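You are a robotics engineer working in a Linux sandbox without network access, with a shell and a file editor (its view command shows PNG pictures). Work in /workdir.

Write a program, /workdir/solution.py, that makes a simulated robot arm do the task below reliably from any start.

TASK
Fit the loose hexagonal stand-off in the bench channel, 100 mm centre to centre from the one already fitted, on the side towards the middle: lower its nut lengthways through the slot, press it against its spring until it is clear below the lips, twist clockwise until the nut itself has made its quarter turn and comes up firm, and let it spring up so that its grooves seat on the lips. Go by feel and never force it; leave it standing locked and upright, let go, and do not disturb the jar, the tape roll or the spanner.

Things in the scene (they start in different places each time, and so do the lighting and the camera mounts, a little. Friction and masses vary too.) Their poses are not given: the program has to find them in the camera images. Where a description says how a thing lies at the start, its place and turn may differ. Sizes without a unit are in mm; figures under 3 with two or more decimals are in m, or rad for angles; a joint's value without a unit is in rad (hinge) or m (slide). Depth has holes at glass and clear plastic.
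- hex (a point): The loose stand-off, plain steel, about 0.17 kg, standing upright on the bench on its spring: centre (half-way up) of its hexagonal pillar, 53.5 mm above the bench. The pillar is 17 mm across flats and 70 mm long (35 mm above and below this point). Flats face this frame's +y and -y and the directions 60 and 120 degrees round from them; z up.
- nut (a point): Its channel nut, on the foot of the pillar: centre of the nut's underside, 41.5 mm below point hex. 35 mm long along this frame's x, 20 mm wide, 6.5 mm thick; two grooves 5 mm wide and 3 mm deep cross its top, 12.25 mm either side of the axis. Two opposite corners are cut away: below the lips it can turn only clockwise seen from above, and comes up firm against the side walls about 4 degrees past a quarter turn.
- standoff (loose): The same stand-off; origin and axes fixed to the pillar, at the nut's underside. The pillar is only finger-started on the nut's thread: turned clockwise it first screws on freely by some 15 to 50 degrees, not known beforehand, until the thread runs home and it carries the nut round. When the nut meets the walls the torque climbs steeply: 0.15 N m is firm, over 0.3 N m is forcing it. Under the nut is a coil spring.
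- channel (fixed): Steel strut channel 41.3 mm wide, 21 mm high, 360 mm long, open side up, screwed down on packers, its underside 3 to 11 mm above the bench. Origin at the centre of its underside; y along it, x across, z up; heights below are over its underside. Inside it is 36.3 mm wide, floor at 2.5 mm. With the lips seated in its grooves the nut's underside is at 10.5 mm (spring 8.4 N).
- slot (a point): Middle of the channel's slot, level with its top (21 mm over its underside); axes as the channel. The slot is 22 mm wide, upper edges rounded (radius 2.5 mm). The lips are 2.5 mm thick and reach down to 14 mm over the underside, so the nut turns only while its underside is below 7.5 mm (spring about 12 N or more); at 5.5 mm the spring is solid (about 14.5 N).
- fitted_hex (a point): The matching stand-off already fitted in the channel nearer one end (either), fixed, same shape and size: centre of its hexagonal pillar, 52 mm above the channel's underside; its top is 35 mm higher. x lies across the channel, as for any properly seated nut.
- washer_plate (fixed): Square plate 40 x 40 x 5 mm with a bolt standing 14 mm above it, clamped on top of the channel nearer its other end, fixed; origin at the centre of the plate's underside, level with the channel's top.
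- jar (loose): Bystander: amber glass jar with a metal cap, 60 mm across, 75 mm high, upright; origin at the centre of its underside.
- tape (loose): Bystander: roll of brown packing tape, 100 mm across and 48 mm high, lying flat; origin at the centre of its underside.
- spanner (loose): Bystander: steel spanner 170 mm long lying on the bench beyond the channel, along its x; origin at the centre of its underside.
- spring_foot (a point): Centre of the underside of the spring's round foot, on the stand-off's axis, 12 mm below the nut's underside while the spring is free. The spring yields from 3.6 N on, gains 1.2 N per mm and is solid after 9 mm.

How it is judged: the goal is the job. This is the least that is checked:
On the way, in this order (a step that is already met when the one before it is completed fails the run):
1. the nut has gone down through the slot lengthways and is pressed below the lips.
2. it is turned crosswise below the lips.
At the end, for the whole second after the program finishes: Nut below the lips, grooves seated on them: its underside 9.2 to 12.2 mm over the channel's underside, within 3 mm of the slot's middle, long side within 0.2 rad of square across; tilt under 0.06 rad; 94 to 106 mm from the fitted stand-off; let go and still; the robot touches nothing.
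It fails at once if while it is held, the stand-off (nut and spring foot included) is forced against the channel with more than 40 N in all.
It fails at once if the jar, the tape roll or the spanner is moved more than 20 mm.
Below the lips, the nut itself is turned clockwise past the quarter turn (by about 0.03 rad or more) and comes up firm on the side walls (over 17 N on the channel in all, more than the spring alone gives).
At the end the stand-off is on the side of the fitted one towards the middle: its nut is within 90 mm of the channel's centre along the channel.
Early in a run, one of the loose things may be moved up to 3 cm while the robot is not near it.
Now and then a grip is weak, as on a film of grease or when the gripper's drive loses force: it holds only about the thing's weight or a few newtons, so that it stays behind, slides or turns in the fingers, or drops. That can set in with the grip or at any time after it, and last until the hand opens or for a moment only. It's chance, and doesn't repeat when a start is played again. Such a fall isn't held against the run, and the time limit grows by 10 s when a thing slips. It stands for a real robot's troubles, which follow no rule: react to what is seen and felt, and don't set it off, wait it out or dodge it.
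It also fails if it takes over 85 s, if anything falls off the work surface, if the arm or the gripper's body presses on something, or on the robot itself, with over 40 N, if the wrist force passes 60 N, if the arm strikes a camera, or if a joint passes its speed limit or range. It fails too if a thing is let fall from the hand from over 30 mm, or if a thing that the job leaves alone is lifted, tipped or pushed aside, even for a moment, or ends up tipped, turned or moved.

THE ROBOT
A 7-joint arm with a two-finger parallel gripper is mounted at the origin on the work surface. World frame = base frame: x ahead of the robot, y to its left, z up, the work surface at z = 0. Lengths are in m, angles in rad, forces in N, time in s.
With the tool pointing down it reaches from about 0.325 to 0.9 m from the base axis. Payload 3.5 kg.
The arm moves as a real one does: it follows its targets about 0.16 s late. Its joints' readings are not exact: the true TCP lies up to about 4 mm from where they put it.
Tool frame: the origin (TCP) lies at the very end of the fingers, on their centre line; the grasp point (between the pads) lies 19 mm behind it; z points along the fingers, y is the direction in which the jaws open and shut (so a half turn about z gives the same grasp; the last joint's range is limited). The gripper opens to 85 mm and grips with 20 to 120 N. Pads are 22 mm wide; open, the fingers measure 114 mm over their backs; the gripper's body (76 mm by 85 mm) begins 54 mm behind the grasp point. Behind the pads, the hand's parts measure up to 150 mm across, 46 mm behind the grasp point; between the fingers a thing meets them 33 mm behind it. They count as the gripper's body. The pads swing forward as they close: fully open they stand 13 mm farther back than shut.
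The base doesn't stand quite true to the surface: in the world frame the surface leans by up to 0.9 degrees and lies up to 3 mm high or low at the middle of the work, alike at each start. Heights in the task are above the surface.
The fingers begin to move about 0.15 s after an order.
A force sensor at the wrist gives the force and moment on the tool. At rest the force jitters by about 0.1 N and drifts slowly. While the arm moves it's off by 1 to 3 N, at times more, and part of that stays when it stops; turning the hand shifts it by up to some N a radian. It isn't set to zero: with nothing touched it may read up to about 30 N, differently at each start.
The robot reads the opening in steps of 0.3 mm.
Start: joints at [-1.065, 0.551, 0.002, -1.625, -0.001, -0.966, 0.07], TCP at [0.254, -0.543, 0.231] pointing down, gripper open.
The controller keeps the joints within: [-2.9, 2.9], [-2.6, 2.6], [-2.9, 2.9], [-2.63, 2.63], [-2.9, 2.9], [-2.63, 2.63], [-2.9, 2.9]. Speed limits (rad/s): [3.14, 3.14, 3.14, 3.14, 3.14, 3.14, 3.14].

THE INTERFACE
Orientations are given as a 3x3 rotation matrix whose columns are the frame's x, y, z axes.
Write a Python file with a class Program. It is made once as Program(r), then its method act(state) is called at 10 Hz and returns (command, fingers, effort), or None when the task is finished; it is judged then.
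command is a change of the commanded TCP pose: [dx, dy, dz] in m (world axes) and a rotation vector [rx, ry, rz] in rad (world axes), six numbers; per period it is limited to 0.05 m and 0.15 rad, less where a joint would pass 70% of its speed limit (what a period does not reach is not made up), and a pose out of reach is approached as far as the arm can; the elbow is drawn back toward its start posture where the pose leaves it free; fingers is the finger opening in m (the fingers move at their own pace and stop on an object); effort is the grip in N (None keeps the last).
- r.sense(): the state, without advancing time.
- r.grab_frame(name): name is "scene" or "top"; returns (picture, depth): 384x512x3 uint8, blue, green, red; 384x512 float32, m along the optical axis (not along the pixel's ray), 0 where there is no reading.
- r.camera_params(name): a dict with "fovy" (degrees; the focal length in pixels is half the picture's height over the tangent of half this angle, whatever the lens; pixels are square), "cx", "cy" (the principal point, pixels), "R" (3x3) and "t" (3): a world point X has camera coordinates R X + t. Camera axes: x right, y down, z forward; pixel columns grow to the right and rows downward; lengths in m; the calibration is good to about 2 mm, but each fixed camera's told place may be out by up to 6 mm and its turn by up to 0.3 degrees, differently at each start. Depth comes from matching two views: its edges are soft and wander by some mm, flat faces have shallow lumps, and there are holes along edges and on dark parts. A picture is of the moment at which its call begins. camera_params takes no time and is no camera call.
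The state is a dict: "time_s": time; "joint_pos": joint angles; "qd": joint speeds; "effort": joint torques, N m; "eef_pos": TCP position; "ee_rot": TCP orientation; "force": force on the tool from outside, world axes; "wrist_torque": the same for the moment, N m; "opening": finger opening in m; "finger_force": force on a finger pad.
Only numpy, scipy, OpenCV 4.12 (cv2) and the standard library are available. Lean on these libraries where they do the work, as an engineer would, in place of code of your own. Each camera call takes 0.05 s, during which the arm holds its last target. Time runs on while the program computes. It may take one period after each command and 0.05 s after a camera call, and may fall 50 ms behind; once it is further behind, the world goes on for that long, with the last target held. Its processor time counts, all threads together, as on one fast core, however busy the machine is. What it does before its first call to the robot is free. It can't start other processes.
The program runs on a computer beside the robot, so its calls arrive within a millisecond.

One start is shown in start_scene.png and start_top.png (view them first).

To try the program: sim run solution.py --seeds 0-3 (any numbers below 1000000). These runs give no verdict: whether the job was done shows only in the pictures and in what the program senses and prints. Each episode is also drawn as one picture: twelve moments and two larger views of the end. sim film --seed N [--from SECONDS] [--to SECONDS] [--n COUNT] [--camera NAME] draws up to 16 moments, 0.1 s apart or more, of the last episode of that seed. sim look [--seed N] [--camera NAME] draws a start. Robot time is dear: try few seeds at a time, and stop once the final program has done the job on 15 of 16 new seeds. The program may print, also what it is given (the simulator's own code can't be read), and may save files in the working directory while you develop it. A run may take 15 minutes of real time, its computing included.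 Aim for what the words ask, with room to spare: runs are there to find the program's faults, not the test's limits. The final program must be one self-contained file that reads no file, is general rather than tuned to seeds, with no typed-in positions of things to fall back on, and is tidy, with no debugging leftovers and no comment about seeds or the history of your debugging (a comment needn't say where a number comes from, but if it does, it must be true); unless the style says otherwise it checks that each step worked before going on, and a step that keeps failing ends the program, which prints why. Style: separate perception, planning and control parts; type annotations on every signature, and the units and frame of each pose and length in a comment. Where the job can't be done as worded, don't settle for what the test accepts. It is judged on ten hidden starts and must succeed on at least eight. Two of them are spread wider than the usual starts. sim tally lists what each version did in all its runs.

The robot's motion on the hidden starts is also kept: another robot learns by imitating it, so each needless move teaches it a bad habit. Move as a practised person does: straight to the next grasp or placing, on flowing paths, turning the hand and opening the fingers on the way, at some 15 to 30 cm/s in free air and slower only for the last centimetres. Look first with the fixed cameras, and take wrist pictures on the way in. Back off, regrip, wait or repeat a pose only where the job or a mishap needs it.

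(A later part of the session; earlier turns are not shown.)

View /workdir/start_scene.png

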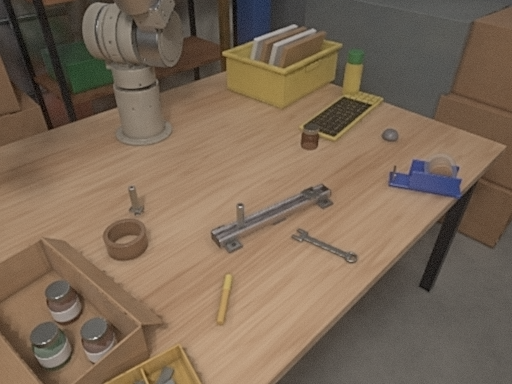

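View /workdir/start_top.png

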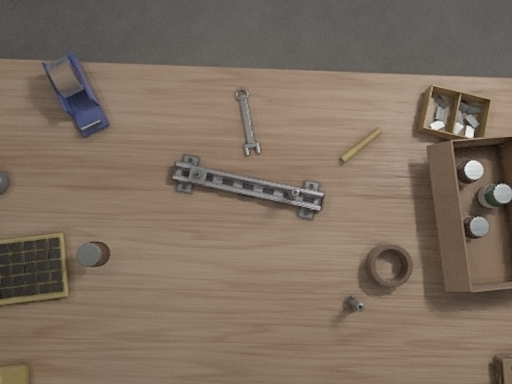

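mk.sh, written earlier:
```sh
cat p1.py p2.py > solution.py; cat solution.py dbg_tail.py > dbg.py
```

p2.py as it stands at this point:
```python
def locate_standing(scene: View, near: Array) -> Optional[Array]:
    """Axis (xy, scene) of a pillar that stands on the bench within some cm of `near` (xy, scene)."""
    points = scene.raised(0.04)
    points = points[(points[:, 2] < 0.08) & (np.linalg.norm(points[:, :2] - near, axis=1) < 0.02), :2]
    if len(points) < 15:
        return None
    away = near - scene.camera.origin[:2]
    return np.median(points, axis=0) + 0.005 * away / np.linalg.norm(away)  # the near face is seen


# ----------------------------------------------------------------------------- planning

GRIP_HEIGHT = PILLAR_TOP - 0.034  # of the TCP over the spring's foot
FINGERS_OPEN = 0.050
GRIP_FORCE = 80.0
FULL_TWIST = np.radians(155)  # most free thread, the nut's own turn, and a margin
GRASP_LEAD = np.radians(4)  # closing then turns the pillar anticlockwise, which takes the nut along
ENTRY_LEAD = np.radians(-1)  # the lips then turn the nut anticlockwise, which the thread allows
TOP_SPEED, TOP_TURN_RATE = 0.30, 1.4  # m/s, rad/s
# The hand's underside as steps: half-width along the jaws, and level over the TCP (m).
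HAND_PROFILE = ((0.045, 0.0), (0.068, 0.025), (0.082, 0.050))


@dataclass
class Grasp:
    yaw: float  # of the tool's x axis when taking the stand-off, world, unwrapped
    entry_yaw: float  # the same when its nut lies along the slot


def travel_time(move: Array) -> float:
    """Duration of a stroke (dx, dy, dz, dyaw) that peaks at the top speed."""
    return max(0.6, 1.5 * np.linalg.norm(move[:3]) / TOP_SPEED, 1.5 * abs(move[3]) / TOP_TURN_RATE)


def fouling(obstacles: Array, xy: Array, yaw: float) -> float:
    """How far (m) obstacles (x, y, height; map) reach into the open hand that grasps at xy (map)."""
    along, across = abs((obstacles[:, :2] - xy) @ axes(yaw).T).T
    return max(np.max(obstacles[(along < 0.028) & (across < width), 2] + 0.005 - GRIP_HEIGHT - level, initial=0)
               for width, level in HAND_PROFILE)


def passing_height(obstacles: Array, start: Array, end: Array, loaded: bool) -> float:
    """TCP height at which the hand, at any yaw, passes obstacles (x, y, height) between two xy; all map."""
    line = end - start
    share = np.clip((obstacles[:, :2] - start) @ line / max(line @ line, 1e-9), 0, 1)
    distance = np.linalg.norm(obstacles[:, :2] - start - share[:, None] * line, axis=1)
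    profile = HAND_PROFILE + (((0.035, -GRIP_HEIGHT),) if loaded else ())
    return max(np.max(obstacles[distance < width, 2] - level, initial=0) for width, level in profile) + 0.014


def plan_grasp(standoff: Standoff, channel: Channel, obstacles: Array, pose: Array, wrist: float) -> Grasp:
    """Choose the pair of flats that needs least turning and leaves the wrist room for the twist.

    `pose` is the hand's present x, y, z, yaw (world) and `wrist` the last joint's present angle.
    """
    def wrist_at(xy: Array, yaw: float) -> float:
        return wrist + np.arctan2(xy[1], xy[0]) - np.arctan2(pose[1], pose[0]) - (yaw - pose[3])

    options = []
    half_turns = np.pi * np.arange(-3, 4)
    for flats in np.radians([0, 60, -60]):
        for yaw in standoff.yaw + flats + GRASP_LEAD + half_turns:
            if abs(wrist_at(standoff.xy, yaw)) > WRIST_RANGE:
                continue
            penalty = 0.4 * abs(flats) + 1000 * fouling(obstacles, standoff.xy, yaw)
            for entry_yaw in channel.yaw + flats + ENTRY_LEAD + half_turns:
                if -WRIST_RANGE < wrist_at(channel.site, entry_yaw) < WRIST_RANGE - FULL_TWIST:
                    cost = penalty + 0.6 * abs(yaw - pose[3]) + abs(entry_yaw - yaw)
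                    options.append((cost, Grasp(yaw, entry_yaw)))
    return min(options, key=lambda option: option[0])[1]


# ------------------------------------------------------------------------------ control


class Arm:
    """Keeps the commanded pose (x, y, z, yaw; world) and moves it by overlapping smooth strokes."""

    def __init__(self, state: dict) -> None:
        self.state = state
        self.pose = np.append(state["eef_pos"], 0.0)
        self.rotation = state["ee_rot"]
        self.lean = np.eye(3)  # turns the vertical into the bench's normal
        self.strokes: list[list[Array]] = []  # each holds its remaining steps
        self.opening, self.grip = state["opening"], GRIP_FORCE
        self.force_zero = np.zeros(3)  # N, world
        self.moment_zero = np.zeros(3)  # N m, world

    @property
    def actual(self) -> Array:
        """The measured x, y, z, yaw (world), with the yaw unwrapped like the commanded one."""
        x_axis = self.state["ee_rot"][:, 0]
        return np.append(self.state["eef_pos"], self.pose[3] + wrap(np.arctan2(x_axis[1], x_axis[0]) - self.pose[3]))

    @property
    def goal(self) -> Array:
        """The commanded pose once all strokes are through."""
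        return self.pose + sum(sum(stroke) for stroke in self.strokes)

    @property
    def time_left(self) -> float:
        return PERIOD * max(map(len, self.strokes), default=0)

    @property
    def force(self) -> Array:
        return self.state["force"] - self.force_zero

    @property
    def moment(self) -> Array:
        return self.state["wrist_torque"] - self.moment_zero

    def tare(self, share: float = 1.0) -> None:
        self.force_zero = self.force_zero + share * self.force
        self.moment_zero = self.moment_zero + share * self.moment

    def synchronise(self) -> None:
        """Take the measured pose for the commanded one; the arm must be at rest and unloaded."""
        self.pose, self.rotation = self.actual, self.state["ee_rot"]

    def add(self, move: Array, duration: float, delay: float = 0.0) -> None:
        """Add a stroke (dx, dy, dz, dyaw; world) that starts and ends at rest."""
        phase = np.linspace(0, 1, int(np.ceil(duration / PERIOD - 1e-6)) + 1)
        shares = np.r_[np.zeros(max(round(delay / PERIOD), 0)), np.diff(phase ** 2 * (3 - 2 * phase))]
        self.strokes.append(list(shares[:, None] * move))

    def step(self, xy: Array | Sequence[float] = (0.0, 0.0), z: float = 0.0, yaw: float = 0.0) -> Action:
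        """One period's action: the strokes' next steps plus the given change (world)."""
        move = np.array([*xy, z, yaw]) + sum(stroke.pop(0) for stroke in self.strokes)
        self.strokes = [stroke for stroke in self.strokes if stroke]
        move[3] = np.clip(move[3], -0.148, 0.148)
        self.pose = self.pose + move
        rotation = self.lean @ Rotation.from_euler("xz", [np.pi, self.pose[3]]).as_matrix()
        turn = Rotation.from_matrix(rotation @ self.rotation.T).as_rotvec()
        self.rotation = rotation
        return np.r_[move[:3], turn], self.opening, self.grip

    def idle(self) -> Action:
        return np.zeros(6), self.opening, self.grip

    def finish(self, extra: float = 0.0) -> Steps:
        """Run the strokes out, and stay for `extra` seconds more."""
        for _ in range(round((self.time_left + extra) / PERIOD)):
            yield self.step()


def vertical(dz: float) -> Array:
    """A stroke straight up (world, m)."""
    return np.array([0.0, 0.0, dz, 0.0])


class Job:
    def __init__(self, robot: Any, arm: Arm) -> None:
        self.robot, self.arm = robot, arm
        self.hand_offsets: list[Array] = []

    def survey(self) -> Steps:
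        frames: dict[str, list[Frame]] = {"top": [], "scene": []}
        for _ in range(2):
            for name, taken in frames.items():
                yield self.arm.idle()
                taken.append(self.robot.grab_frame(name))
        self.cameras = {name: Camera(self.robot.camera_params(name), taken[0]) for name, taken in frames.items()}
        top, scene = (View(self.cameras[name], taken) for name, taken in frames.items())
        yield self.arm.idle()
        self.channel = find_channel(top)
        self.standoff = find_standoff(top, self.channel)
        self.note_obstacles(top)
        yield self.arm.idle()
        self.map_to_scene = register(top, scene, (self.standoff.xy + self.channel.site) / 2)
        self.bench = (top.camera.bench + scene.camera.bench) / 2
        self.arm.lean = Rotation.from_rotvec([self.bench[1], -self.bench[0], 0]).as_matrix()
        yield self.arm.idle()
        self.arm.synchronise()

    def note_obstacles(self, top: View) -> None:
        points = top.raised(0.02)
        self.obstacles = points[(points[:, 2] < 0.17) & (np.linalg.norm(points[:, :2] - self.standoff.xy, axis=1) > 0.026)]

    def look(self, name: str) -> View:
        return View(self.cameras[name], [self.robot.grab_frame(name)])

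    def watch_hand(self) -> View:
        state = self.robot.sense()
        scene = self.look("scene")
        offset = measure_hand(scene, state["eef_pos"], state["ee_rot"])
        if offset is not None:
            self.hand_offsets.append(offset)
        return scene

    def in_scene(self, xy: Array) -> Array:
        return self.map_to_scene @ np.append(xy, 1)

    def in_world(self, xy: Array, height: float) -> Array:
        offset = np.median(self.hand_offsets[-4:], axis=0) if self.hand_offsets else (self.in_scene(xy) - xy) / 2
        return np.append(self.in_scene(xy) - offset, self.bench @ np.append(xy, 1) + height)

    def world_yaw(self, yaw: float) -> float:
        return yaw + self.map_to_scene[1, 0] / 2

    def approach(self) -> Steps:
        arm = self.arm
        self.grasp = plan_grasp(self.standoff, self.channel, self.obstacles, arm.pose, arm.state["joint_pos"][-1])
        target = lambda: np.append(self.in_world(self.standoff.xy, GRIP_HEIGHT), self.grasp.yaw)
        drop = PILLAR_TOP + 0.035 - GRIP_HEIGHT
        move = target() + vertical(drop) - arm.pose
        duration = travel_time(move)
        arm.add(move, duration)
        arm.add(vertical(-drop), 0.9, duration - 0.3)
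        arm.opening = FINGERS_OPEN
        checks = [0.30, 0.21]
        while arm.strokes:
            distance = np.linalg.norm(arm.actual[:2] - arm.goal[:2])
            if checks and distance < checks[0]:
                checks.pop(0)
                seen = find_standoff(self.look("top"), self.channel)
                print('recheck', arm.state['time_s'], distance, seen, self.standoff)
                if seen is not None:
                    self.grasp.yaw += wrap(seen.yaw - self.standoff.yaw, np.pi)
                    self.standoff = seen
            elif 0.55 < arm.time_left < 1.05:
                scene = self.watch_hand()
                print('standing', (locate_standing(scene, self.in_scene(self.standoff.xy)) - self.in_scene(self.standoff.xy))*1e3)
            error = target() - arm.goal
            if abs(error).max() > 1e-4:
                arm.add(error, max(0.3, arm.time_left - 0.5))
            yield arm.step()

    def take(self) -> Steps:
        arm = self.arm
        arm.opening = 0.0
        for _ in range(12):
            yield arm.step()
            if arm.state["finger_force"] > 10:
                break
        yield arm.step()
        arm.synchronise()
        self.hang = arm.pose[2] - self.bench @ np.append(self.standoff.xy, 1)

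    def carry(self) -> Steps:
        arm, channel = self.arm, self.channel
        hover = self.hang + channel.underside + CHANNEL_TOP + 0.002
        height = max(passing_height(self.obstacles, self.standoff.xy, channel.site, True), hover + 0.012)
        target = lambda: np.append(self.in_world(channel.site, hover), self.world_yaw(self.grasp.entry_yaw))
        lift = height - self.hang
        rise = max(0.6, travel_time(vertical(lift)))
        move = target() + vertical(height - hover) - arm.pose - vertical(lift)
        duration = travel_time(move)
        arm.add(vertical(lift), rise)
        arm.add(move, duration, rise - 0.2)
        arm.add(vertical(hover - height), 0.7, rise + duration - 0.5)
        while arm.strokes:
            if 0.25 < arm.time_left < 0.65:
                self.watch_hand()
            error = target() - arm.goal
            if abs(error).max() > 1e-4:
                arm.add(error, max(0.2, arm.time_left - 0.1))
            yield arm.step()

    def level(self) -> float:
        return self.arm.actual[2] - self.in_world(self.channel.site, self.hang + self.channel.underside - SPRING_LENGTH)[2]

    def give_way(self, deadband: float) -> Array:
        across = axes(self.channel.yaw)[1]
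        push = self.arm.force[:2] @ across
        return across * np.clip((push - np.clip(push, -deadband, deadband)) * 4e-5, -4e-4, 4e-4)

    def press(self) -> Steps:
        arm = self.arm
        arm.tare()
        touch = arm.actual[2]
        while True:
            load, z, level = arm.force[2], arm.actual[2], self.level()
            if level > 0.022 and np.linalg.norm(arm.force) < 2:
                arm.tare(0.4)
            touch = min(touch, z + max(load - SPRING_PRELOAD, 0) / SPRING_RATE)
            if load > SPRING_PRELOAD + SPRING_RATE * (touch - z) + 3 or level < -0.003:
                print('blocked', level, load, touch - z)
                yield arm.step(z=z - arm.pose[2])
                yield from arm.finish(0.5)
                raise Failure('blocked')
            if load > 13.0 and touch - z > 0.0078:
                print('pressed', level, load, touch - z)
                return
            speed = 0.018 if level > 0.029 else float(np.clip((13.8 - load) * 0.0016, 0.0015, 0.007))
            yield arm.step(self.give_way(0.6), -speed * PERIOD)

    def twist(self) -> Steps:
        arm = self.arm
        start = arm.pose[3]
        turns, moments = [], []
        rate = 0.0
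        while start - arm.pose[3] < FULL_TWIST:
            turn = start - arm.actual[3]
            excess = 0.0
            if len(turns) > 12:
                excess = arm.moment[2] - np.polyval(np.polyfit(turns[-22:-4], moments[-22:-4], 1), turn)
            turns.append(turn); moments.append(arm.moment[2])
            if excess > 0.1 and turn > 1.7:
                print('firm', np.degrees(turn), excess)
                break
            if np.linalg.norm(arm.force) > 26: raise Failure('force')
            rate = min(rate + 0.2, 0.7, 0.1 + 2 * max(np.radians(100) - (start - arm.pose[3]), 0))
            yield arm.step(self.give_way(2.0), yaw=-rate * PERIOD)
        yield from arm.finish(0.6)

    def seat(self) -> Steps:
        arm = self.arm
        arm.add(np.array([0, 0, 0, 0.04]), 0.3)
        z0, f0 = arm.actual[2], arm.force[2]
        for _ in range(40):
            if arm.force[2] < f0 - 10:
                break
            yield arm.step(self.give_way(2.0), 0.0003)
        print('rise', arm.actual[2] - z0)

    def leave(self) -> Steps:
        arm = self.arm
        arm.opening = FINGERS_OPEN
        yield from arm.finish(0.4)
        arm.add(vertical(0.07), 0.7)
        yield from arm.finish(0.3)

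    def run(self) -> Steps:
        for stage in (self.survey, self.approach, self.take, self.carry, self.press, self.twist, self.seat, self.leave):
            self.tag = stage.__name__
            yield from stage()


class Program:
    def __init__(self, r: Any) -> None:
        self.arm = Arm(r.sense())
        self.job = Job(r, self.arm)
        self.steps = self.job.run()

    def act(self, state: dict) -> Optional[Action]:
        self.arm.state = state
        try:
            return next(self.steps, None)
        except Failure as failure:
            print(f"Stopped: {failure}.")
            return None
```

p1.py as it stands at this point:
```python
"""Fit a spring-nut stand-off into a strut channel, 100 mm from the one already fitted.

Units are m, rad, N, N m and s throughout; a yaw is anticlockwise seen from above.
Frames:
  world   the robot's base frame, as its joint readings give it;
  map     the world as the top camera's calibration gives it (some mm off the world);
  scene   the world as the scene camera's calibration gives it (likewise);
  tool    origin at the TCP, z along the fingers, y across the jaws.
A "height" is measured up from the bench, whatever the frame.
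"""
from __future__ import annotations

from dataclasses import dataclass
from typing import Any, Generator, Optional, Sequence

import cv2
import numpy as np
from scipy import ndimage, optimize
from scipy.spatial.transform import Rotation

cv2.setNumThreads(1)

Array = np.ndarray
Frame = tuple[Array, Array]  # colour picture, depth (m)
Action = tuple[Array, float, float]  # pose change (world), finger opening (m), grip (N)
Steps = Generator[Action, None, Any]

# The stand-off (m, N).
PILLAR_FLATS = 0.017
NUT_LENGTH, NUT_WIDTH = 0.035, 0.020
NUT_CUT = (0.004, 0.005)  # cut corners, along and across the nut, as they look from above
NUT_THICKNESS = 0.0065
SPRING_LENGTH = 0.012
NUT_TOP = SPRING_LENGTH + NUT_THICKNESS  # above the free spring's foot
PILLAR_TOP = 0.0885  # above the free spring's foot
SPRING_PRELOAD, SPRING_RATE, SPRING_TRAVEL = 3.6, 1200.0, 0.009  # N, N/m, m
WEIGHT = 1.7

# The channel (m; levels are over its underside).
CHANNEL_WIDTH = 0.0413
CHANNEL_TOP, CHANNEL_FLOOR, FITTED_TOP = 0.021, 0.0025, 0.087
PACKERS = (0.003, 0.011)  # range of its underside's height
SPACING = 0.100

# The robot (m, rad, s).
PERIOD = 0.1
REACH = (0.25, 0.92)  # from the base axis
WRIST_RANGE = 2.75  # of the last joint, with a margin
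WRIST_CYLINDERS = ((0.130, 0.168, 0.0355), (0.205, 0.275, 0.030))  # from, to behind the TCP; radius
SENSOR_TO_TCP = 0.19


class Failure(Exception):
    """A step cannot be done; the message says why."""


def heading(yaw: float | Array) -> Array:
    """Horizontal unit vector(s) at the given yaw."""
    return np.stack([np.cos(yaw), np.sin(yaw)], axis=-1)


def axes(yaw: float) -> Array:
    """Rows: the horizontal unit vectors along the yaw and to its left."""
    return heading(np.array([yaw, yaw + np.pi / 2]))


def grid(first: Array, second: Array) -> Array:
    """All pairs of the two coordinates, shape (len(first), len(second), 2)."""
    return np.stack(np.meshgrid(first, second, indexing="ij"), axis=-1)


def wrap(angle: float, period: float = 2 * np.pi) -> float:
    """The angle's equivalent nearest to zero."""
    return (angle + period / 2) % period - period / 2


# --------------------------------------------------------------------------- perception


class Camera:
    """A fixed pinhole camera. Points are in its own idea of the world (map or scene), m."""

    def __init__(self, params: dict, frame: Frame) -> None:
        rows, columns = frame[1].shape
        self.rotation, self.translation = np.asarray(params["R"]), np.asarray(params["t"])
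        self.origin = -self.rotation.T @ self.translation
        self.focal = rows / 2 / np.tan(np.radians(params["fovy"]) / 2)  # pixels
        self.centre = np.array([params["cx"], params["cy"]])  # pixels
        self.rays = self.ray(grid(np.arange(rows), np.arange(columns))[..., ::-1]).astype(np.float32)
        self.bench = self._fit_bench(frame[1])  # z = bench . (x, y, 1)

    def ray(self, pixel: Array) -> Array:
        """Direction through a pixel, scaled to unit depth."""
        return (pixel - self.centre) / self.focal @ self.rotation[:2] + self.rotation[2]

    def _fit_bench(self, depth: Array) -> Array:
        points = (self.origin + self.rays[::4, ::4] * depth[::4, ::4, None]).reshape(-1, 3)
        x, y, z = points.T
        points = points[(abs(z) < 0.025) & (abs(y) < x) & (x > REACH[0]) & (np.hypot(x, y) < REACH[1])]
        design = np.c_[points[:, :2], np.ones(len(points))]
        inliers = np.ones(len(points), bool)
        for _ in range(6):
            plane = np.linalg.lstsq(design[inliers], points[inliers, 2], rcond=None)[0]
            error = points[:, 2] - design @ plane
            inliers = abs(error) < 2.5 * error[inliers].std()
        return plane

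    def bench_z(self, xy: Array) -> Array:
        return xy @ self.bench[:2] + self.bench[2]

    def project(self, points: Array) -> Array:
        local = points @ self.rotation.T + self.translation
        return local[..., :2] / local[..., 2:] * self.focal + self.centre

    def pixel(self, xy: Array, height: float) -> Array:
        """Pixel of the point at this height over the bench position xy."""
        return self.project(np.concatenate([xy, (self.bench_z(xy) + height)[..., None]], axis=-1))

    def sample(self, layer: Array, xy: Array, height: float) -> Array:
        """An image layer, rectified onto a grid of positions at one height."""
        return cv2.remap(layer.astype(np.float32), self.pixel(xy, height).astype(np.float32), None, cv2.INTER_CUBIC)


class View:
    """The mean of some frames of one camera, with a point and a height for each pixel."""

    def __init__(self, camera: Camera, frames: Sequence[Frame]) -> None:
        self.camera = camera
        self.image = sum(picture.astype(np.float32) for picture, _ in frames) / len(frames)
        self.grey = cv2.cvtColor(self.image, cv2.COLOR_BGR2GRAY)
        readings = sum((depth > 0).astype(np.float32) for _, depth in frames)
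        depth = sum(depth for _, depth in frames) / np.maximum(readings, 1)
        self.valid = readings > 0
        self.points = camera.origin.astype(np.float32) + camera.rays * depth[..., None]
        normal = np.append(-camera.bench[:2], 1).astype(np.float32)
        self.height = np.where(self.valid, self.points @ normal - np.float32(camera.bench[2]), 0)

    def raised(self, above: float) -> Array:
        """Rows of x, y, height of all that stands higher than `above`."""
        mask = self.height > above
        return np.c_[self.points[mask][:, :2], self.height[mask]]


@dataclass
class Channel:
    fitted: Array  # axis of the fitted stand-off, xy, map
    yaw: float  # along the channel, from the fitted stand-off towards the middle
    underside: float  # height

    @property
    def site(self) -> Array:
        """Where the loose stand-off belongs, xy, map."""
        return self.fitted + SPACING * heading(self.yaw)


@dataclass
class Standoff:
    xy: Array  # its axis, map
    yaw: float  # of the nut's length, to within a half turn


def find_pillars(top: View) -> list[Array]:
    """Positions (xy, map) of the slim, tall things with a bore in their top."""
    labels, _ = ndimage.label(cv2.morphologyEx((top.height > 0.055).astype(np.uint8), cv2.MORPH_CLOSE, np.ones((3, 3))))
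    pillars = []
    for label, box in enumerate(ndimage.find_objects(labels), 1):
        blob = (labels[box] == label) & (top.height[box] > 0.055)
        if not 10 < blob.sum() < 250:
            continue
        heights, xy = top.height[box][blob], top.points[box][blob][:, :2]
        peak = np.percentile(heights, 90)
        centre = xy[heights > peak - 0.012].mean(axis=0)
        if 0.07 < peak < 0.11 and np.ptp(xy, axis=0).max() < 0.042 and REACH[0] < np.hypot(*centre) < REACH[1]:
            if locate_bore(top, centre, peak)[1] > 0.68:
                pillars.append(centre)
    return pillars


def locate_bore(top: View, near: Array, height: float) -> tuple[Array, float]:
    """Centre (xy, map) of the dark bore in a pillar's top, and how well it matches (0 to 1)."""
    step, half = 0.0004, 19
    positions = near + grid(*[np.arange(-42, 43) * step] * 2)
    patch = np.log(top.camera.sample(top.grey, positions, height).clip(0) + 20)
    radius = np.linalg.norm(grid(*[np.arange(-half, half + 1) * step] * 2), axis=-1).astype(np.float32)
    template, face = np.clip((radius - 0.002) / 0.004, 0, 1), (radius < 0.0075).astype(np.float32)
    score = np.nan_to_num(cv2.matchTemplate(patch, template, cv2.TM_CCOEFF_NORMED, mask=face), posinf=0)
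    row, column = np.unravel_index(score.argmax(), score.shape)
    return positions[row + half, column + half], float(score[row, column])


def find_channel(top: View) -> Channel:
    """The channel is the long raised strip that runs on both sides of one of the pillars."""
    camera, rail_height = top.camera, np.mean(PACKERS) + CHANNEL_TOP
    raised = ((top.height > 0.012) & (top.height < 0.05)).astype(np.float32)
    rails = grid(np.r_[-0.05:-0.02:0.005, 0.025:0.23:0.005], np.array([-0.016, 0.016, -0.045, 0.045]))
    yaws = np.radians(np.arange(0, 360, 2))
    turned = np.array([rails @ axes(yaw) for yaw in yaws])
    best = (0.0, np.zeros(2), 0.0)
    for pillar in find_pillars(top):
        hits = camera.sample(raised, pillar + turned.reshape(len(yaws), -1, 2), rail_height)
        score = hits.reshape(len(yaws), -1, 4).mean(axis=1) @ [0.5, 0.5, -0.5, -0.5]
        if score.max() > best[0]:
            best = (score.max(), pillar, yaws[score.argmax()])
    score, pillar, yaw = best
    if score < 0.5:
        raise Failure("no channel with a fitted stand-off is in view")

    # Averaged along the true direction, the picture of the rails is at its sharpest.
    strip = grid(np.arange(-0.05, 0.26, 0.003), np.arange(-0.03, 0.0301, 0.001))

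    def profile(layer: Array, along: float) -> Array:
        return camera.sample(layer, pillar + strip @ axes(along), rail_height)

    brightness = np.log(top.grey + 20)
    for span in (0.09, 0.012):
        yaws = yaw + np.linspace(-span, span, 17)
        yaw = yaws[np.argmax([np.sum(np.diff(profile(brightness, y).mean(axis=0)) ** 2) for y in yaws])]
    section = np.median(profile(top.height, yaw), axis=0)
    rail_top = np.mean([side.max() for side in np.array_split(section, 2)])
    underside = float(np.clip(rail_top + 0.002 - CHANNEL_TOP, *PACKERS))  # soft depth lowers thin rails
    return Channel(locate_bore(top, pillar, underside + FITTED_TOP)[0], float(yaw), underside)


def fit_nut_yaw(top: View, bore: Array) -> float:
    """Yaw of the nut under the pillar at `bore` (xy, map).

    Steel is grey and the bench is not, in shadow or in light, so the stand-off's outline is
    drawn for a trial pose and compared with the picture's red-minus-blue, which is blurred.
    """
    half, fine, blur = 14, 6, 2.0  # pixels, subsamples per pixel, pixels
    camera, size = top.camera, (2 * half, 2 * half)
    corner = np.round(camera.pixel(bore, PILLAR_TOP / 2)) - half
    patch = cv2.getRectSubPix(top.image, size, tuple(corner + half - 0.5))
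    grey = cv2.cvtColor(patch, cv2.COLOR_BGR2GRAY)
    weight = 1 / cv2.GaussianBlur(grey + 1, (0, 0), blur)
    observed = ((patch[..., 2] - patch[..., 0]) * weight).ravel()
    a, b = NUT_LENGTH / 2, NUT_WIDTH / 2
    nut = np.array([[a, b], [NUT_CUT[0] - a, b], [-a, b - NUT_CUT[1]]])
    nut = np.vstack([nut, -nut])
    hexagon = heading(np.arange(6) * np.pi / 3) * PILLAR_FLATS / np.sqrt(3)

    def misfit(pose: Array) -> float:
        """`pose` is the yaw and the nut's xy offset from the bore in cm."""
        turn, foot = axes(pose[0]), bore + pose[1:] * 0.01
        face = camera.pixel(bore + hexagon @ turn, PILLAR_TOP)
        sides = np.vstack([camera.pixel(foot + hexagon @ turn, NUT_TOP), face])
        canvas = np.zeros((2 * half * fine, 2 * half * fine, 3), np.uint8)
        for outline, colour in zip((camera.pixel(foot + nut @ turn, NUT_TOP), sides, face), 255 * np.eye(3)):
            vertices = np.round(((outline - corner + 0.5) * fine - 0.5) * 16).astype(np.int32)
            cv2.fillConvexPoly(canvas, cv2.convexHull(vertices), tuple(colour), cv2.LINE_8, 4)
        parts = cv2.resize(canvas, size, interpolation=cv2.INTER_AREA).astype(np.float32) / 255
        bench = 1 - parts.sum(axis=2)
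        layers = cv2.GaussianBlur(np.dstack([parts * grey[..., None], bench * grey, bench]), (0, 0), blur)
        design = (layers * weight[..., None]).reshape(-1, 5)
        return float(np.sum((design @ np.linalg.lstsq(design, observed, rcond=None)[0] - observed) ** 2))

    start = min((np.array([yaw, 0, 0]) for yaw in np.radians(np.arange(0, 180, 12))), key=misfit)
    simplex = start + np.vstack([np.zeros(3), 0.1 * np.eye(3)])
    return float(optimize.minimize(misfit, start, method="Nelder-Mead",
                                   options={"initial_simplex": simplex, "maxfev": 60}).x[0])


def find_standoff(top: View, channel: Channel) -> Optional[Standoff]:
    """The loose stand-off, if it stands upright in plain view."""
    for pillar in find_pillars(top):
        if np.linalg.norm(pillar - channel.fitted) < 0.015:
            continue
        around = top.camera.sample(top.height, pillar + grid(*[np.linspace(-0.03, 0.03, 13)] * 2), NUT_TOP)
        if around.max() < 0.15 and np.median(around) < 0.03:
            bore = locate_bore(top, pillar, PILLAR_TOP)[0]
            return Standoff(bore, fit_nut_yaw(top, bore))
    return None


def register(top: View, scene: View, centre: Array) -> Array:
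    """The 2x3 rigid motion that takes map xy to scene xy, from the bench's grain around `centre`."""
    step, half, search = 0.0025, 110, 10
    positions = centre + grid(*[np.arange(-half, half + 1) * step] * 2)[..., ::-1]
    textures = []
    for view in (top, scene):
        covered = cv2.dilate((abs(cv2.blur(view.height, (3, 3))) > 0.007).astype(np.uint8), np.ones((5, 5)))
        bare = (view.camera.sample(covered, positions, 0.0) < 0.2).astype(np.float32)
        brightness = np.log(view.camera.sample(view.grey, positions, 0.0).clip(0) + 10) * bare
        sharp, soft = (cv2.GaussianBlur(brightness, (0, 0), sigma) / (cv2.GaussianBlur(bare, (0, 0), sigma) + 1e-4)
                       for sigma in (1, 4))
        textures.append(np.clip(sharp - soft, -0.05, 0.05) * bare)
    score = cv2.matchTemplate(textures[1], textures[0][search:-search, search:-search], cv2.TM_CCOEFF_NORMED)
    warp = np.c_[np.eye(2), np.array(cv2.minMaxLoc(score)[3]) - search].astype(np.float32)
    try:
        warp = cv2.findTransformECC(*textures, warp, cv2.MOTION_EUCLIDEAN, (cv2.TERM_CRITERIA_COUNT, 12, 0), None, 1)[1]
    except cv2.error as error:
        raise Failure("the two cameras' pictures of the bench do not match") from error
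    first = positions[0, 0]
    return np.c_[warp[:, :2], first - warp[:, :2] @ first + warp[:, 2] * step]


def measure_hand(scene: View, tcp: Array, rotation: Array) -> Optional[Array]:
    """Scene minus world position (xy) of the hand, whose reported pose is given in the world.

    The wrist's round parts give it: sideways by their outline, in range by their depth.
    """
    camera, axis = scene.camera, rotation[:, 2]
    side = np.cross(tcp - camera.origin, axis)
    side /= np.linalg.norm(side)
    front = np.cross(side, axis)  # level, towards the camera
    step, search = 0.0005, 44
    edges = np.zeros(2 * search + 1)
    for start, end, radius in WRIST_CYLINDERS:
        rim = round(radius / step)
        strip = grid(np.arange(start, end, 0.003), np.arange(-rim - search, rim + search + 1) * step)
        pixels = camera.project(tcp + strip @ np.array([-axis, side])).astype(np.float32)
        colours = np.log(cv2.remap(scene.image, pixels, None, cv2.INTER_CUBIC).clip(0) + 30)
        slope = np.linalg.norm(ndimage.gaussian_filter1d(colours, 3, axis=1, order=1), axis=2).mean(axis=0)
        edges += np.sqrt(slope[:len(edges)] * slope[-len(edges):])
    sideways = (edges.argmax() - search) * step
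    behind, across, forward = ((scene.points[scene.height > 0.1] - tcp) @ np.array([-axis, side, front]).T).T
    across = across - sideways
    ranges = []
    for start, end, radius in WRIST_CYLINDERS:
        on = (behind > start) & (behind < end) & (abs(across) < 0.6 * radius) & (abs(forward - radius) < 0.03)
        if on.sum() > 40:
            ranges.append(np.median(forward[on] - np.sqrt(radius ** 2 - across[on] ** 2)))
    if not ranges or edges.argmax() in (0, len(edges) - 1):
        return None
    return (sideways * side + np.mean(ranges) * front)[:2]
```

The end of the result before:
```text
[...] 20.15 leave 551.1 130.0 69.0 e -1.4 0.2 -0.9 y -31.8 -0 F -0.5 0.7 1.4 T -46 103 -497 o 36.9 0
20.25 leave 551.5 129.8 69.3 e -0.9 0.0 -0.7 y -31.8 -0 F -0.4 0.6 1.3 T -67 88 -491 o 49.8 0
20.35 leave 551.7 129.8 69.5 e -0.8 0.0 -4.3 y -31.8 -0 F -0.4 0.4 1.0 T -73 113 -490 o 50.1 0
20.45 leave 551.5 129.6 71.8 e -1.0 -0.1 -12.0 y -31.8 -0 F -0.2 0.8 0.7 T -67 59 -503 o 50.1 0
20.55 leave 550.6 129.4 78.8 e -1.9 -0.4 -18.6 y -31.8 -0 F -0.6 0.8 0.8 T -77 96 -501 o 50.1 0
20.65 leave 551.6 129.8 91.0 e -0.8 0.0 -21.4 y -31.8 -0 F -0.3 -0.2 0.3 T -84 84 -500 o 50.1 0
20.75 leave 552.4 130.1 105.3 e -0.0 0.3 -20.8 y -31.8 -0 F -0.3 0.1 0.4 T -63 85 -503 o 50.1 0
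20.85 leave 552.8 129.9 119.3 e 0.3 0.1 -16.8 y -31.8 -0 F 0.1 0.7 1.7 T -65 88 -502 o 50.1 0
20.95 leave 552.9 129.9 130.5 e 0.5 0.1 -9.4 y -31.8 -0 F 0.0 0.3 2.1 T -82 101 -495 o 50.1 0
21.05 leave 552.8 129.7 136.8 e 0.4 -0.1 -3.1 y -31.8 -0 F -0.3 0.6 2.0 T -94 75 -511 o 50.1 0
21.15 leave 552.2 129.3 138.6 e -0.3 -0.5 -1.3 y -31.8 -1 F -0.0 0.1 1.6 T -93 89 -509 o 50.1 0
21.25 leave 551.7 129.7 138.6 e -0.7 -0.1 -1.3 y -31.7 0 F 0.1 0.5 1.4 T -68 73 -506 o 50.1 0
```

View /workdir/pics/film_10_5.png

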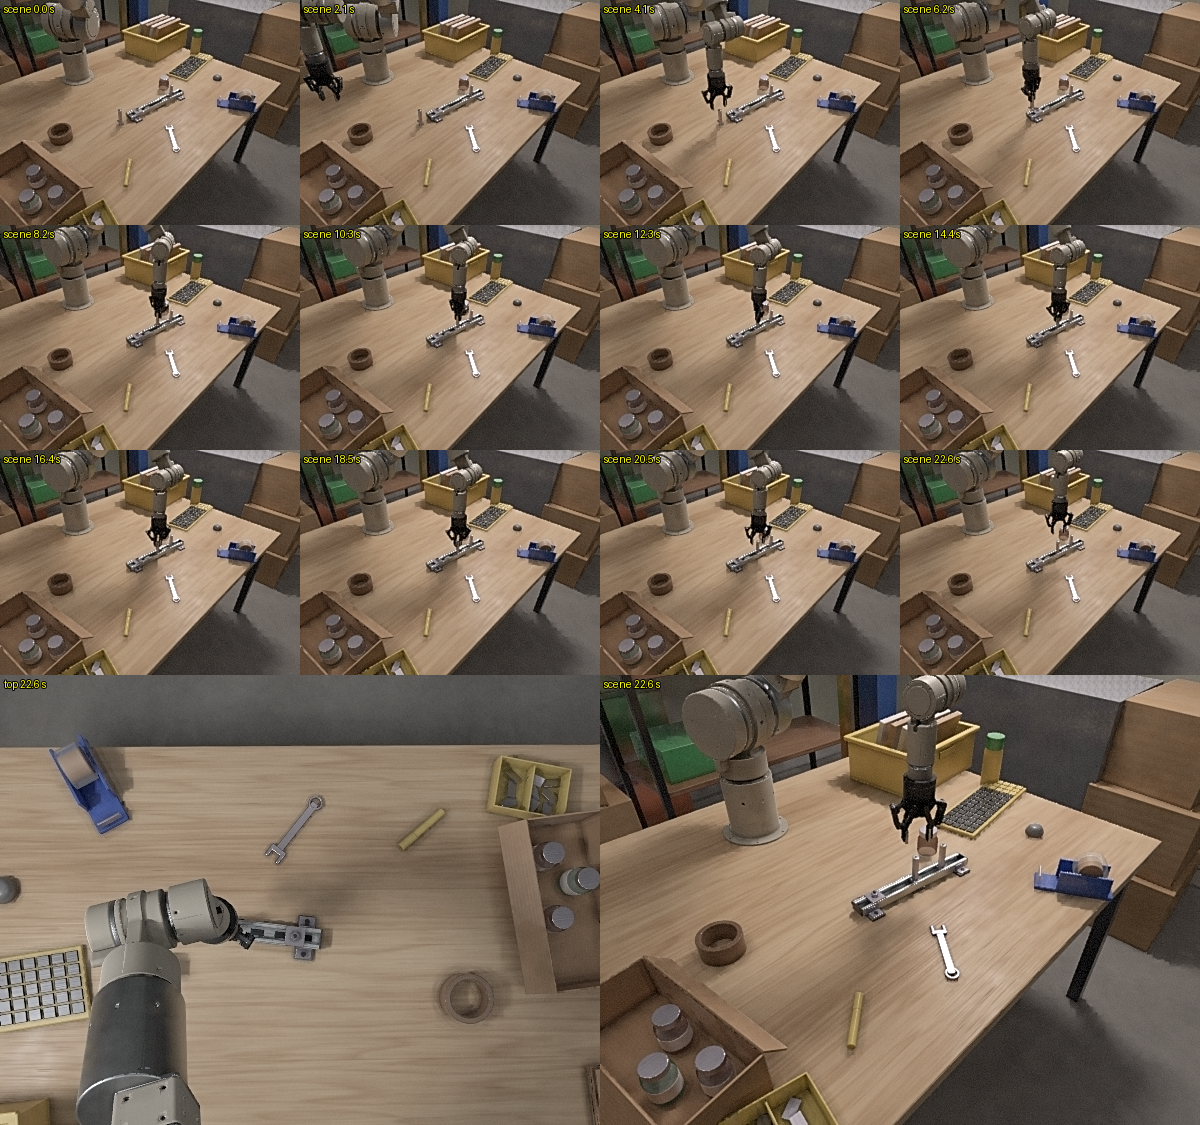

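```bash
cd /workdir; python3 - <<'E'
s=open('p2.py').read()
s=s.replace('''        self.pose = np.append(state["eef_pos"], 0.0)
        self.rotation = state["ee_rot"]
''','''        self.pose = np.append(START_TCP, np.arctan2(state["ee_rot"][1, 0], state["ee_rot"][0, 0]))
        self.rotation = Rotation.from_euler("xz", [np.pi, self.pose[3]]).as_matrix()
''')
s=s.replace('''        yield self.arm.idle()
        self.arm.synchronise()
''','')
s=s.replace('''        arm.synchronise()
        self.hang = arm.pose[2]''','''        self.hang = arm.pose[2]''')
a=s.index('            if len(turns) > 12:');b=s.index('    def seat(')
s=s[:a]+'''            past = np.array(turns)
            free = (past > 0.9) & (past < turn - 0.15)
            if turn > 1.7:
                basis = lambda t: np.stack([np.ones_like(t), np.cos(t), np.sin(t)], -1)
                excess = arm.moment[2] - basis(turn) @ np.linalg.lstsq(basis(past[free]), np.array(moments)[free], rcond=None)[0]
            turns.append(turn); moments.append(arm.moment[2])
            if excess > 0.115:
                print('firm', np.degrees(turn), excess)
                break
            if np.linalg.norm(arm.force) > 26: raise Failure('force')
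            rate = min(rate + 0.2, 0.7, 0.14 + 2 * max(np.radians(100) - (start - arm.pose[3]), 0))
            if excess > 0.05: rate = 0.05
            yield arm.step(self.give_way(2.0), yaw=-rate * PERIOD)
        yield from arm.finish(0.3)

'''+s[b:]
s=s.replace('[0, 0, 0, 0.04]','[0, 0, 0, 0.06]')
s=s.replace("print('recheck', arm.state['time_s'], distance, seen, self.standoff)","print('recheck', arm.state['time_s'], round(distance,2), seen and ((seen.xy-self.standoff.xy).round(4)*1e3, np.degrees(seen.yaw-self.standoff.yaw).round(1)), self.standoff.xy.round(3))")
s=s.replace("print('standing', (locate_standing(scene, self.in_scene(self.standoff.xy)) - self.in_scene(self.standoff.xy))*1e3)","q=locate_standing(scene, self.in_scene(self.standoff.xy)); print('st', None if q is None else ((q - self.in_scene(self.standoff.xy))*1e3).round(1),end=' ')")
open('p2.py','w').write(s)
s=open('p1.py').read()
s=s.replace('PERIOD = 0.1\n','PERIOD = 0.1\nSTART_TCP = (0.254, -0.543, 0.231)  # commanded, world; the arm sags below it until it first moves\n')
open('p1.py','w').write(s)
E
sh mk.sh; sim run dbg.py --seeds 10-15
```

```text
seed 10: ran (21.65 s, 0.15 s of it while the program computed)
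  peaks (forces smoothed over 0.04 s; joint_speed as a share of its limit): {'wrist_N': 12.37, 'joint_speed': 0.37}
  printed:
    recheck 2.8583 0.29 (array([-0.1,  0. ]), np.float64(0.3)) [0.545 0.047]
    recheck 3.2083 0.2 (array([ 0.1, -0. ]), np.float64(-1.0)) [0.545 0.047]
    st [-0.4 -3.4] st [ 0.7 -4.9] st [ 0.2 -3.5] st [-1.4 -4.4] st [ 0.6 -4. ] pressed 0.00812348950254986 13.43614728911221 0.007807942633930011
    firm 120.42089955895382 0.13171737233588138
    rise 0.004409563197779298
    log 4266 end tcp - site (along, across) mm [-0.4  0.8] chan yaw 77.8 q7 -0.21..1.78 hand [[3.9, 1.8], [3.3, 1.7], [4.1, 2.3], [3.8, 1.9], [3.8, 1.8], [4.3, 1.4], [3.7, 1.2], [3.6, 1.3], [3.8, 1.1]]
seed 11: ran (20.97 s, 0.07 s of it while the program computed)
  peaks (forces smoothed over 0.04 s; joint_speed as a share of its limit): {'wrist_N': 11.5, 'joint_speed': 0.19}
  printed:
    recheck 2.675 0.27 (array([0.3, 0.3]), np.float64(0.0)) [ 0.554 -0.017]
    recheck 3.025 0.19 (array([-0.2, -0.2]), np.float64(-1.1)) [ 0.554 -0.016]
    st [ 0.1 -3.3] st [-0.9 -3.1] st [ 1.7 -3. ] st [-0.3 -2.5] st [ 1.  -1.9] pressed 0.008997329716492301 13.242690262561236 0.007833439571262271
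    firm 119.65861067937247 0.1416485047741149
    rise 0.0043227447709444575
    log 5508 end tcp - site (along, across) mm [-0.6 -0.2] chan yaw 73.9 q7 -0.05..1.93 hand [[-4.9, -6.9], [-4.3, -6.2], [-4.5, -5.4], [-4.0, -5.2], [-4.1, -5.0], [-3.7, -5.5], [-3.8, -5.3], [-3.1, -5.3], [-3.7, -5.5]]
seed 12: ran (11.1 s)
  peaks (forces smoothed over 0.04 s; joint_speed as a share of its limit): {'wrist_N': 10.1, 'joint_speed': 0.29}
  printed:
    recheck 2.1 0.29 (array([-0. ,  0.2]), np.float64(-0.4)) [ 0.508 -0.122]
    recheck 2.45 0.2 (array([ 0.1, -0.1]), np.float64(0.1)) [ 0.508 -0.122]
    st [ 0.6 -3.3] st [-10.9   3.6] st [-11.1   4.4] st [-10.3   5.1] st [-8.7  5.1] blocked 0.021451345013520175 10.613936738269498 0.00045764146097335145
    Stopped: blocked.
    log 8602 end tcp - site (along, across) mm [-0.4 -0.8] chan yaw 78.7 q7 -1.17..0.19 hand [[4.5, -3.2], [4.5, -3.3], [4.8, -3.7], [4.6, -3.7], [4.3, -3.5], [5.4, -5.0], [4.6, -5.1], [5.4, -5.2], [5.5, -5.4]]
seed 13: ran (25.51 s, 0.11 s of it while the program computed)
  peaks (forces smoothed over 0.04 s; joint_speed as a share of its limit): {'wrist_N': 12.6, 'joint_speed': 0.27}
  printed:
    recheck 2.1583 0.27 (array([ -6.6, -27.2]), np.float64(-3.3)) [ 0.494 -0.12 ]
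    recheck 2.3083 0.21 (array([-0.2,  0.3]), np.float64(0.6)) [ 0.487 -0.147]
    st [ 1.9 -4.3] st [ 3.6 -3.6] st [ 1.3 -3.2] st [ 1. -4.] st [ 1.4 -4.5] pressed 0.008498161278252682 13.16944046508755 0.00790725729172119
    firm 121.92546613396112 0.11959520958072078
    rise 0.004455981203829465
    log 8541 end tcp - site (along, across) mm [ 0.5 -5.1] chan yaw 261.8 q7 -1.09..0.92 hand [[0.9, -3.4], [1.4, -3.7], [1.7, -4.0], [1.9, -4.2], [1.2, -3.7], [1.7, -5.3], [1.4, -5.8], [1.0, -5.4], [1.4, -5.1]]
seed 14: ran (11.1 s)
  peaks (forces smoothed over 0.04 s; joint_speed as a share of its limit): {'wrist_N': 13.82, 'joint_speed': 0.16}
  printed:
    recheck 3.1 0.28 (array([21.5, -5.6]), np.float64(1.8)) [0.555 0.114]
    recheck 3.45 0.2 (array([0.1, 0.2]), np.float64(-0.3)) [0.576 0.109]
    st [-0.4 -2.2] st [ 0.3 -5. ] st [ 1.2 -2.4] st [-1.4 -4. ] st [-0.3 -4.4] blocked 0.022360756656663844 12.024847002191722 0.0003780643732180927
    Stopped: blocked.
    log 4095 end tcp - site (along, across) mm [ 0.9 -0.2] chan yaw 282.6 q7 -0.98..0.07 hand [[2.5, -4.0], [2.0, -4.3], [1.6, -4.0], [1.5, -4.0], [1.9, -4.4], [1.2, -3.8], [0.7, -3.3], [0.5, -3.0], [0.5, -3.0]]
seed 15: ran (11.25 s, 0.05 s of it while the program computed)
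  peaks (forces smoothed over 0.04 s; joint_speed as a share of its limit): {'wrist_N': 10.47, 'joint_speed': 0.21}
  printed:
    recheck 3.05 0.28 (array([0.3, 0.1]), np.float64(-1.4)) [0.458 0.116]
    recheck 3.4 0.19 (array([-0.3, -0.1]), np.float64(0.3)) [0.458 0.116]
    st [ 0.6 -4.2] st [-0.7 -5.5] st [-0.  -6.1] st [-0.5 -4.8] st [-0.9 -4.9] blocked 0.021973225383457723 8.02421925747037 0.00012757341989003135
    Stopped: blocked.
    log 2189 end tcp - site (along, across) mm [-0.2 -0.4] chan yaw 74.3 q7 -0.12..0.38 hand [[-2.7, -0.2], [-2.9, 1.4], [-2.9, 2.1], [-1.9, 1.9], [-3.4, 2.7], [-2.2, 0.3], [-1.7, 0.4], [-1.1, -0.2], [-0.8, -0.7]]
seed 10 drawn, picture: /workdir/pics/film_16_10.png
seed 11 drawn, picture: /workdir/pics/film_16_11.png
seed 12 drawn, picture: /workdir/pics/film_16_12.png
seed 13 drawn, picture: /workdir/pics/film_16_13.png
seed 14 drawn, picture: /workdir/pics/film_16_14.png
seed 15 drawn, picture: /workdir/pics/film_16_15.png
6 run
```

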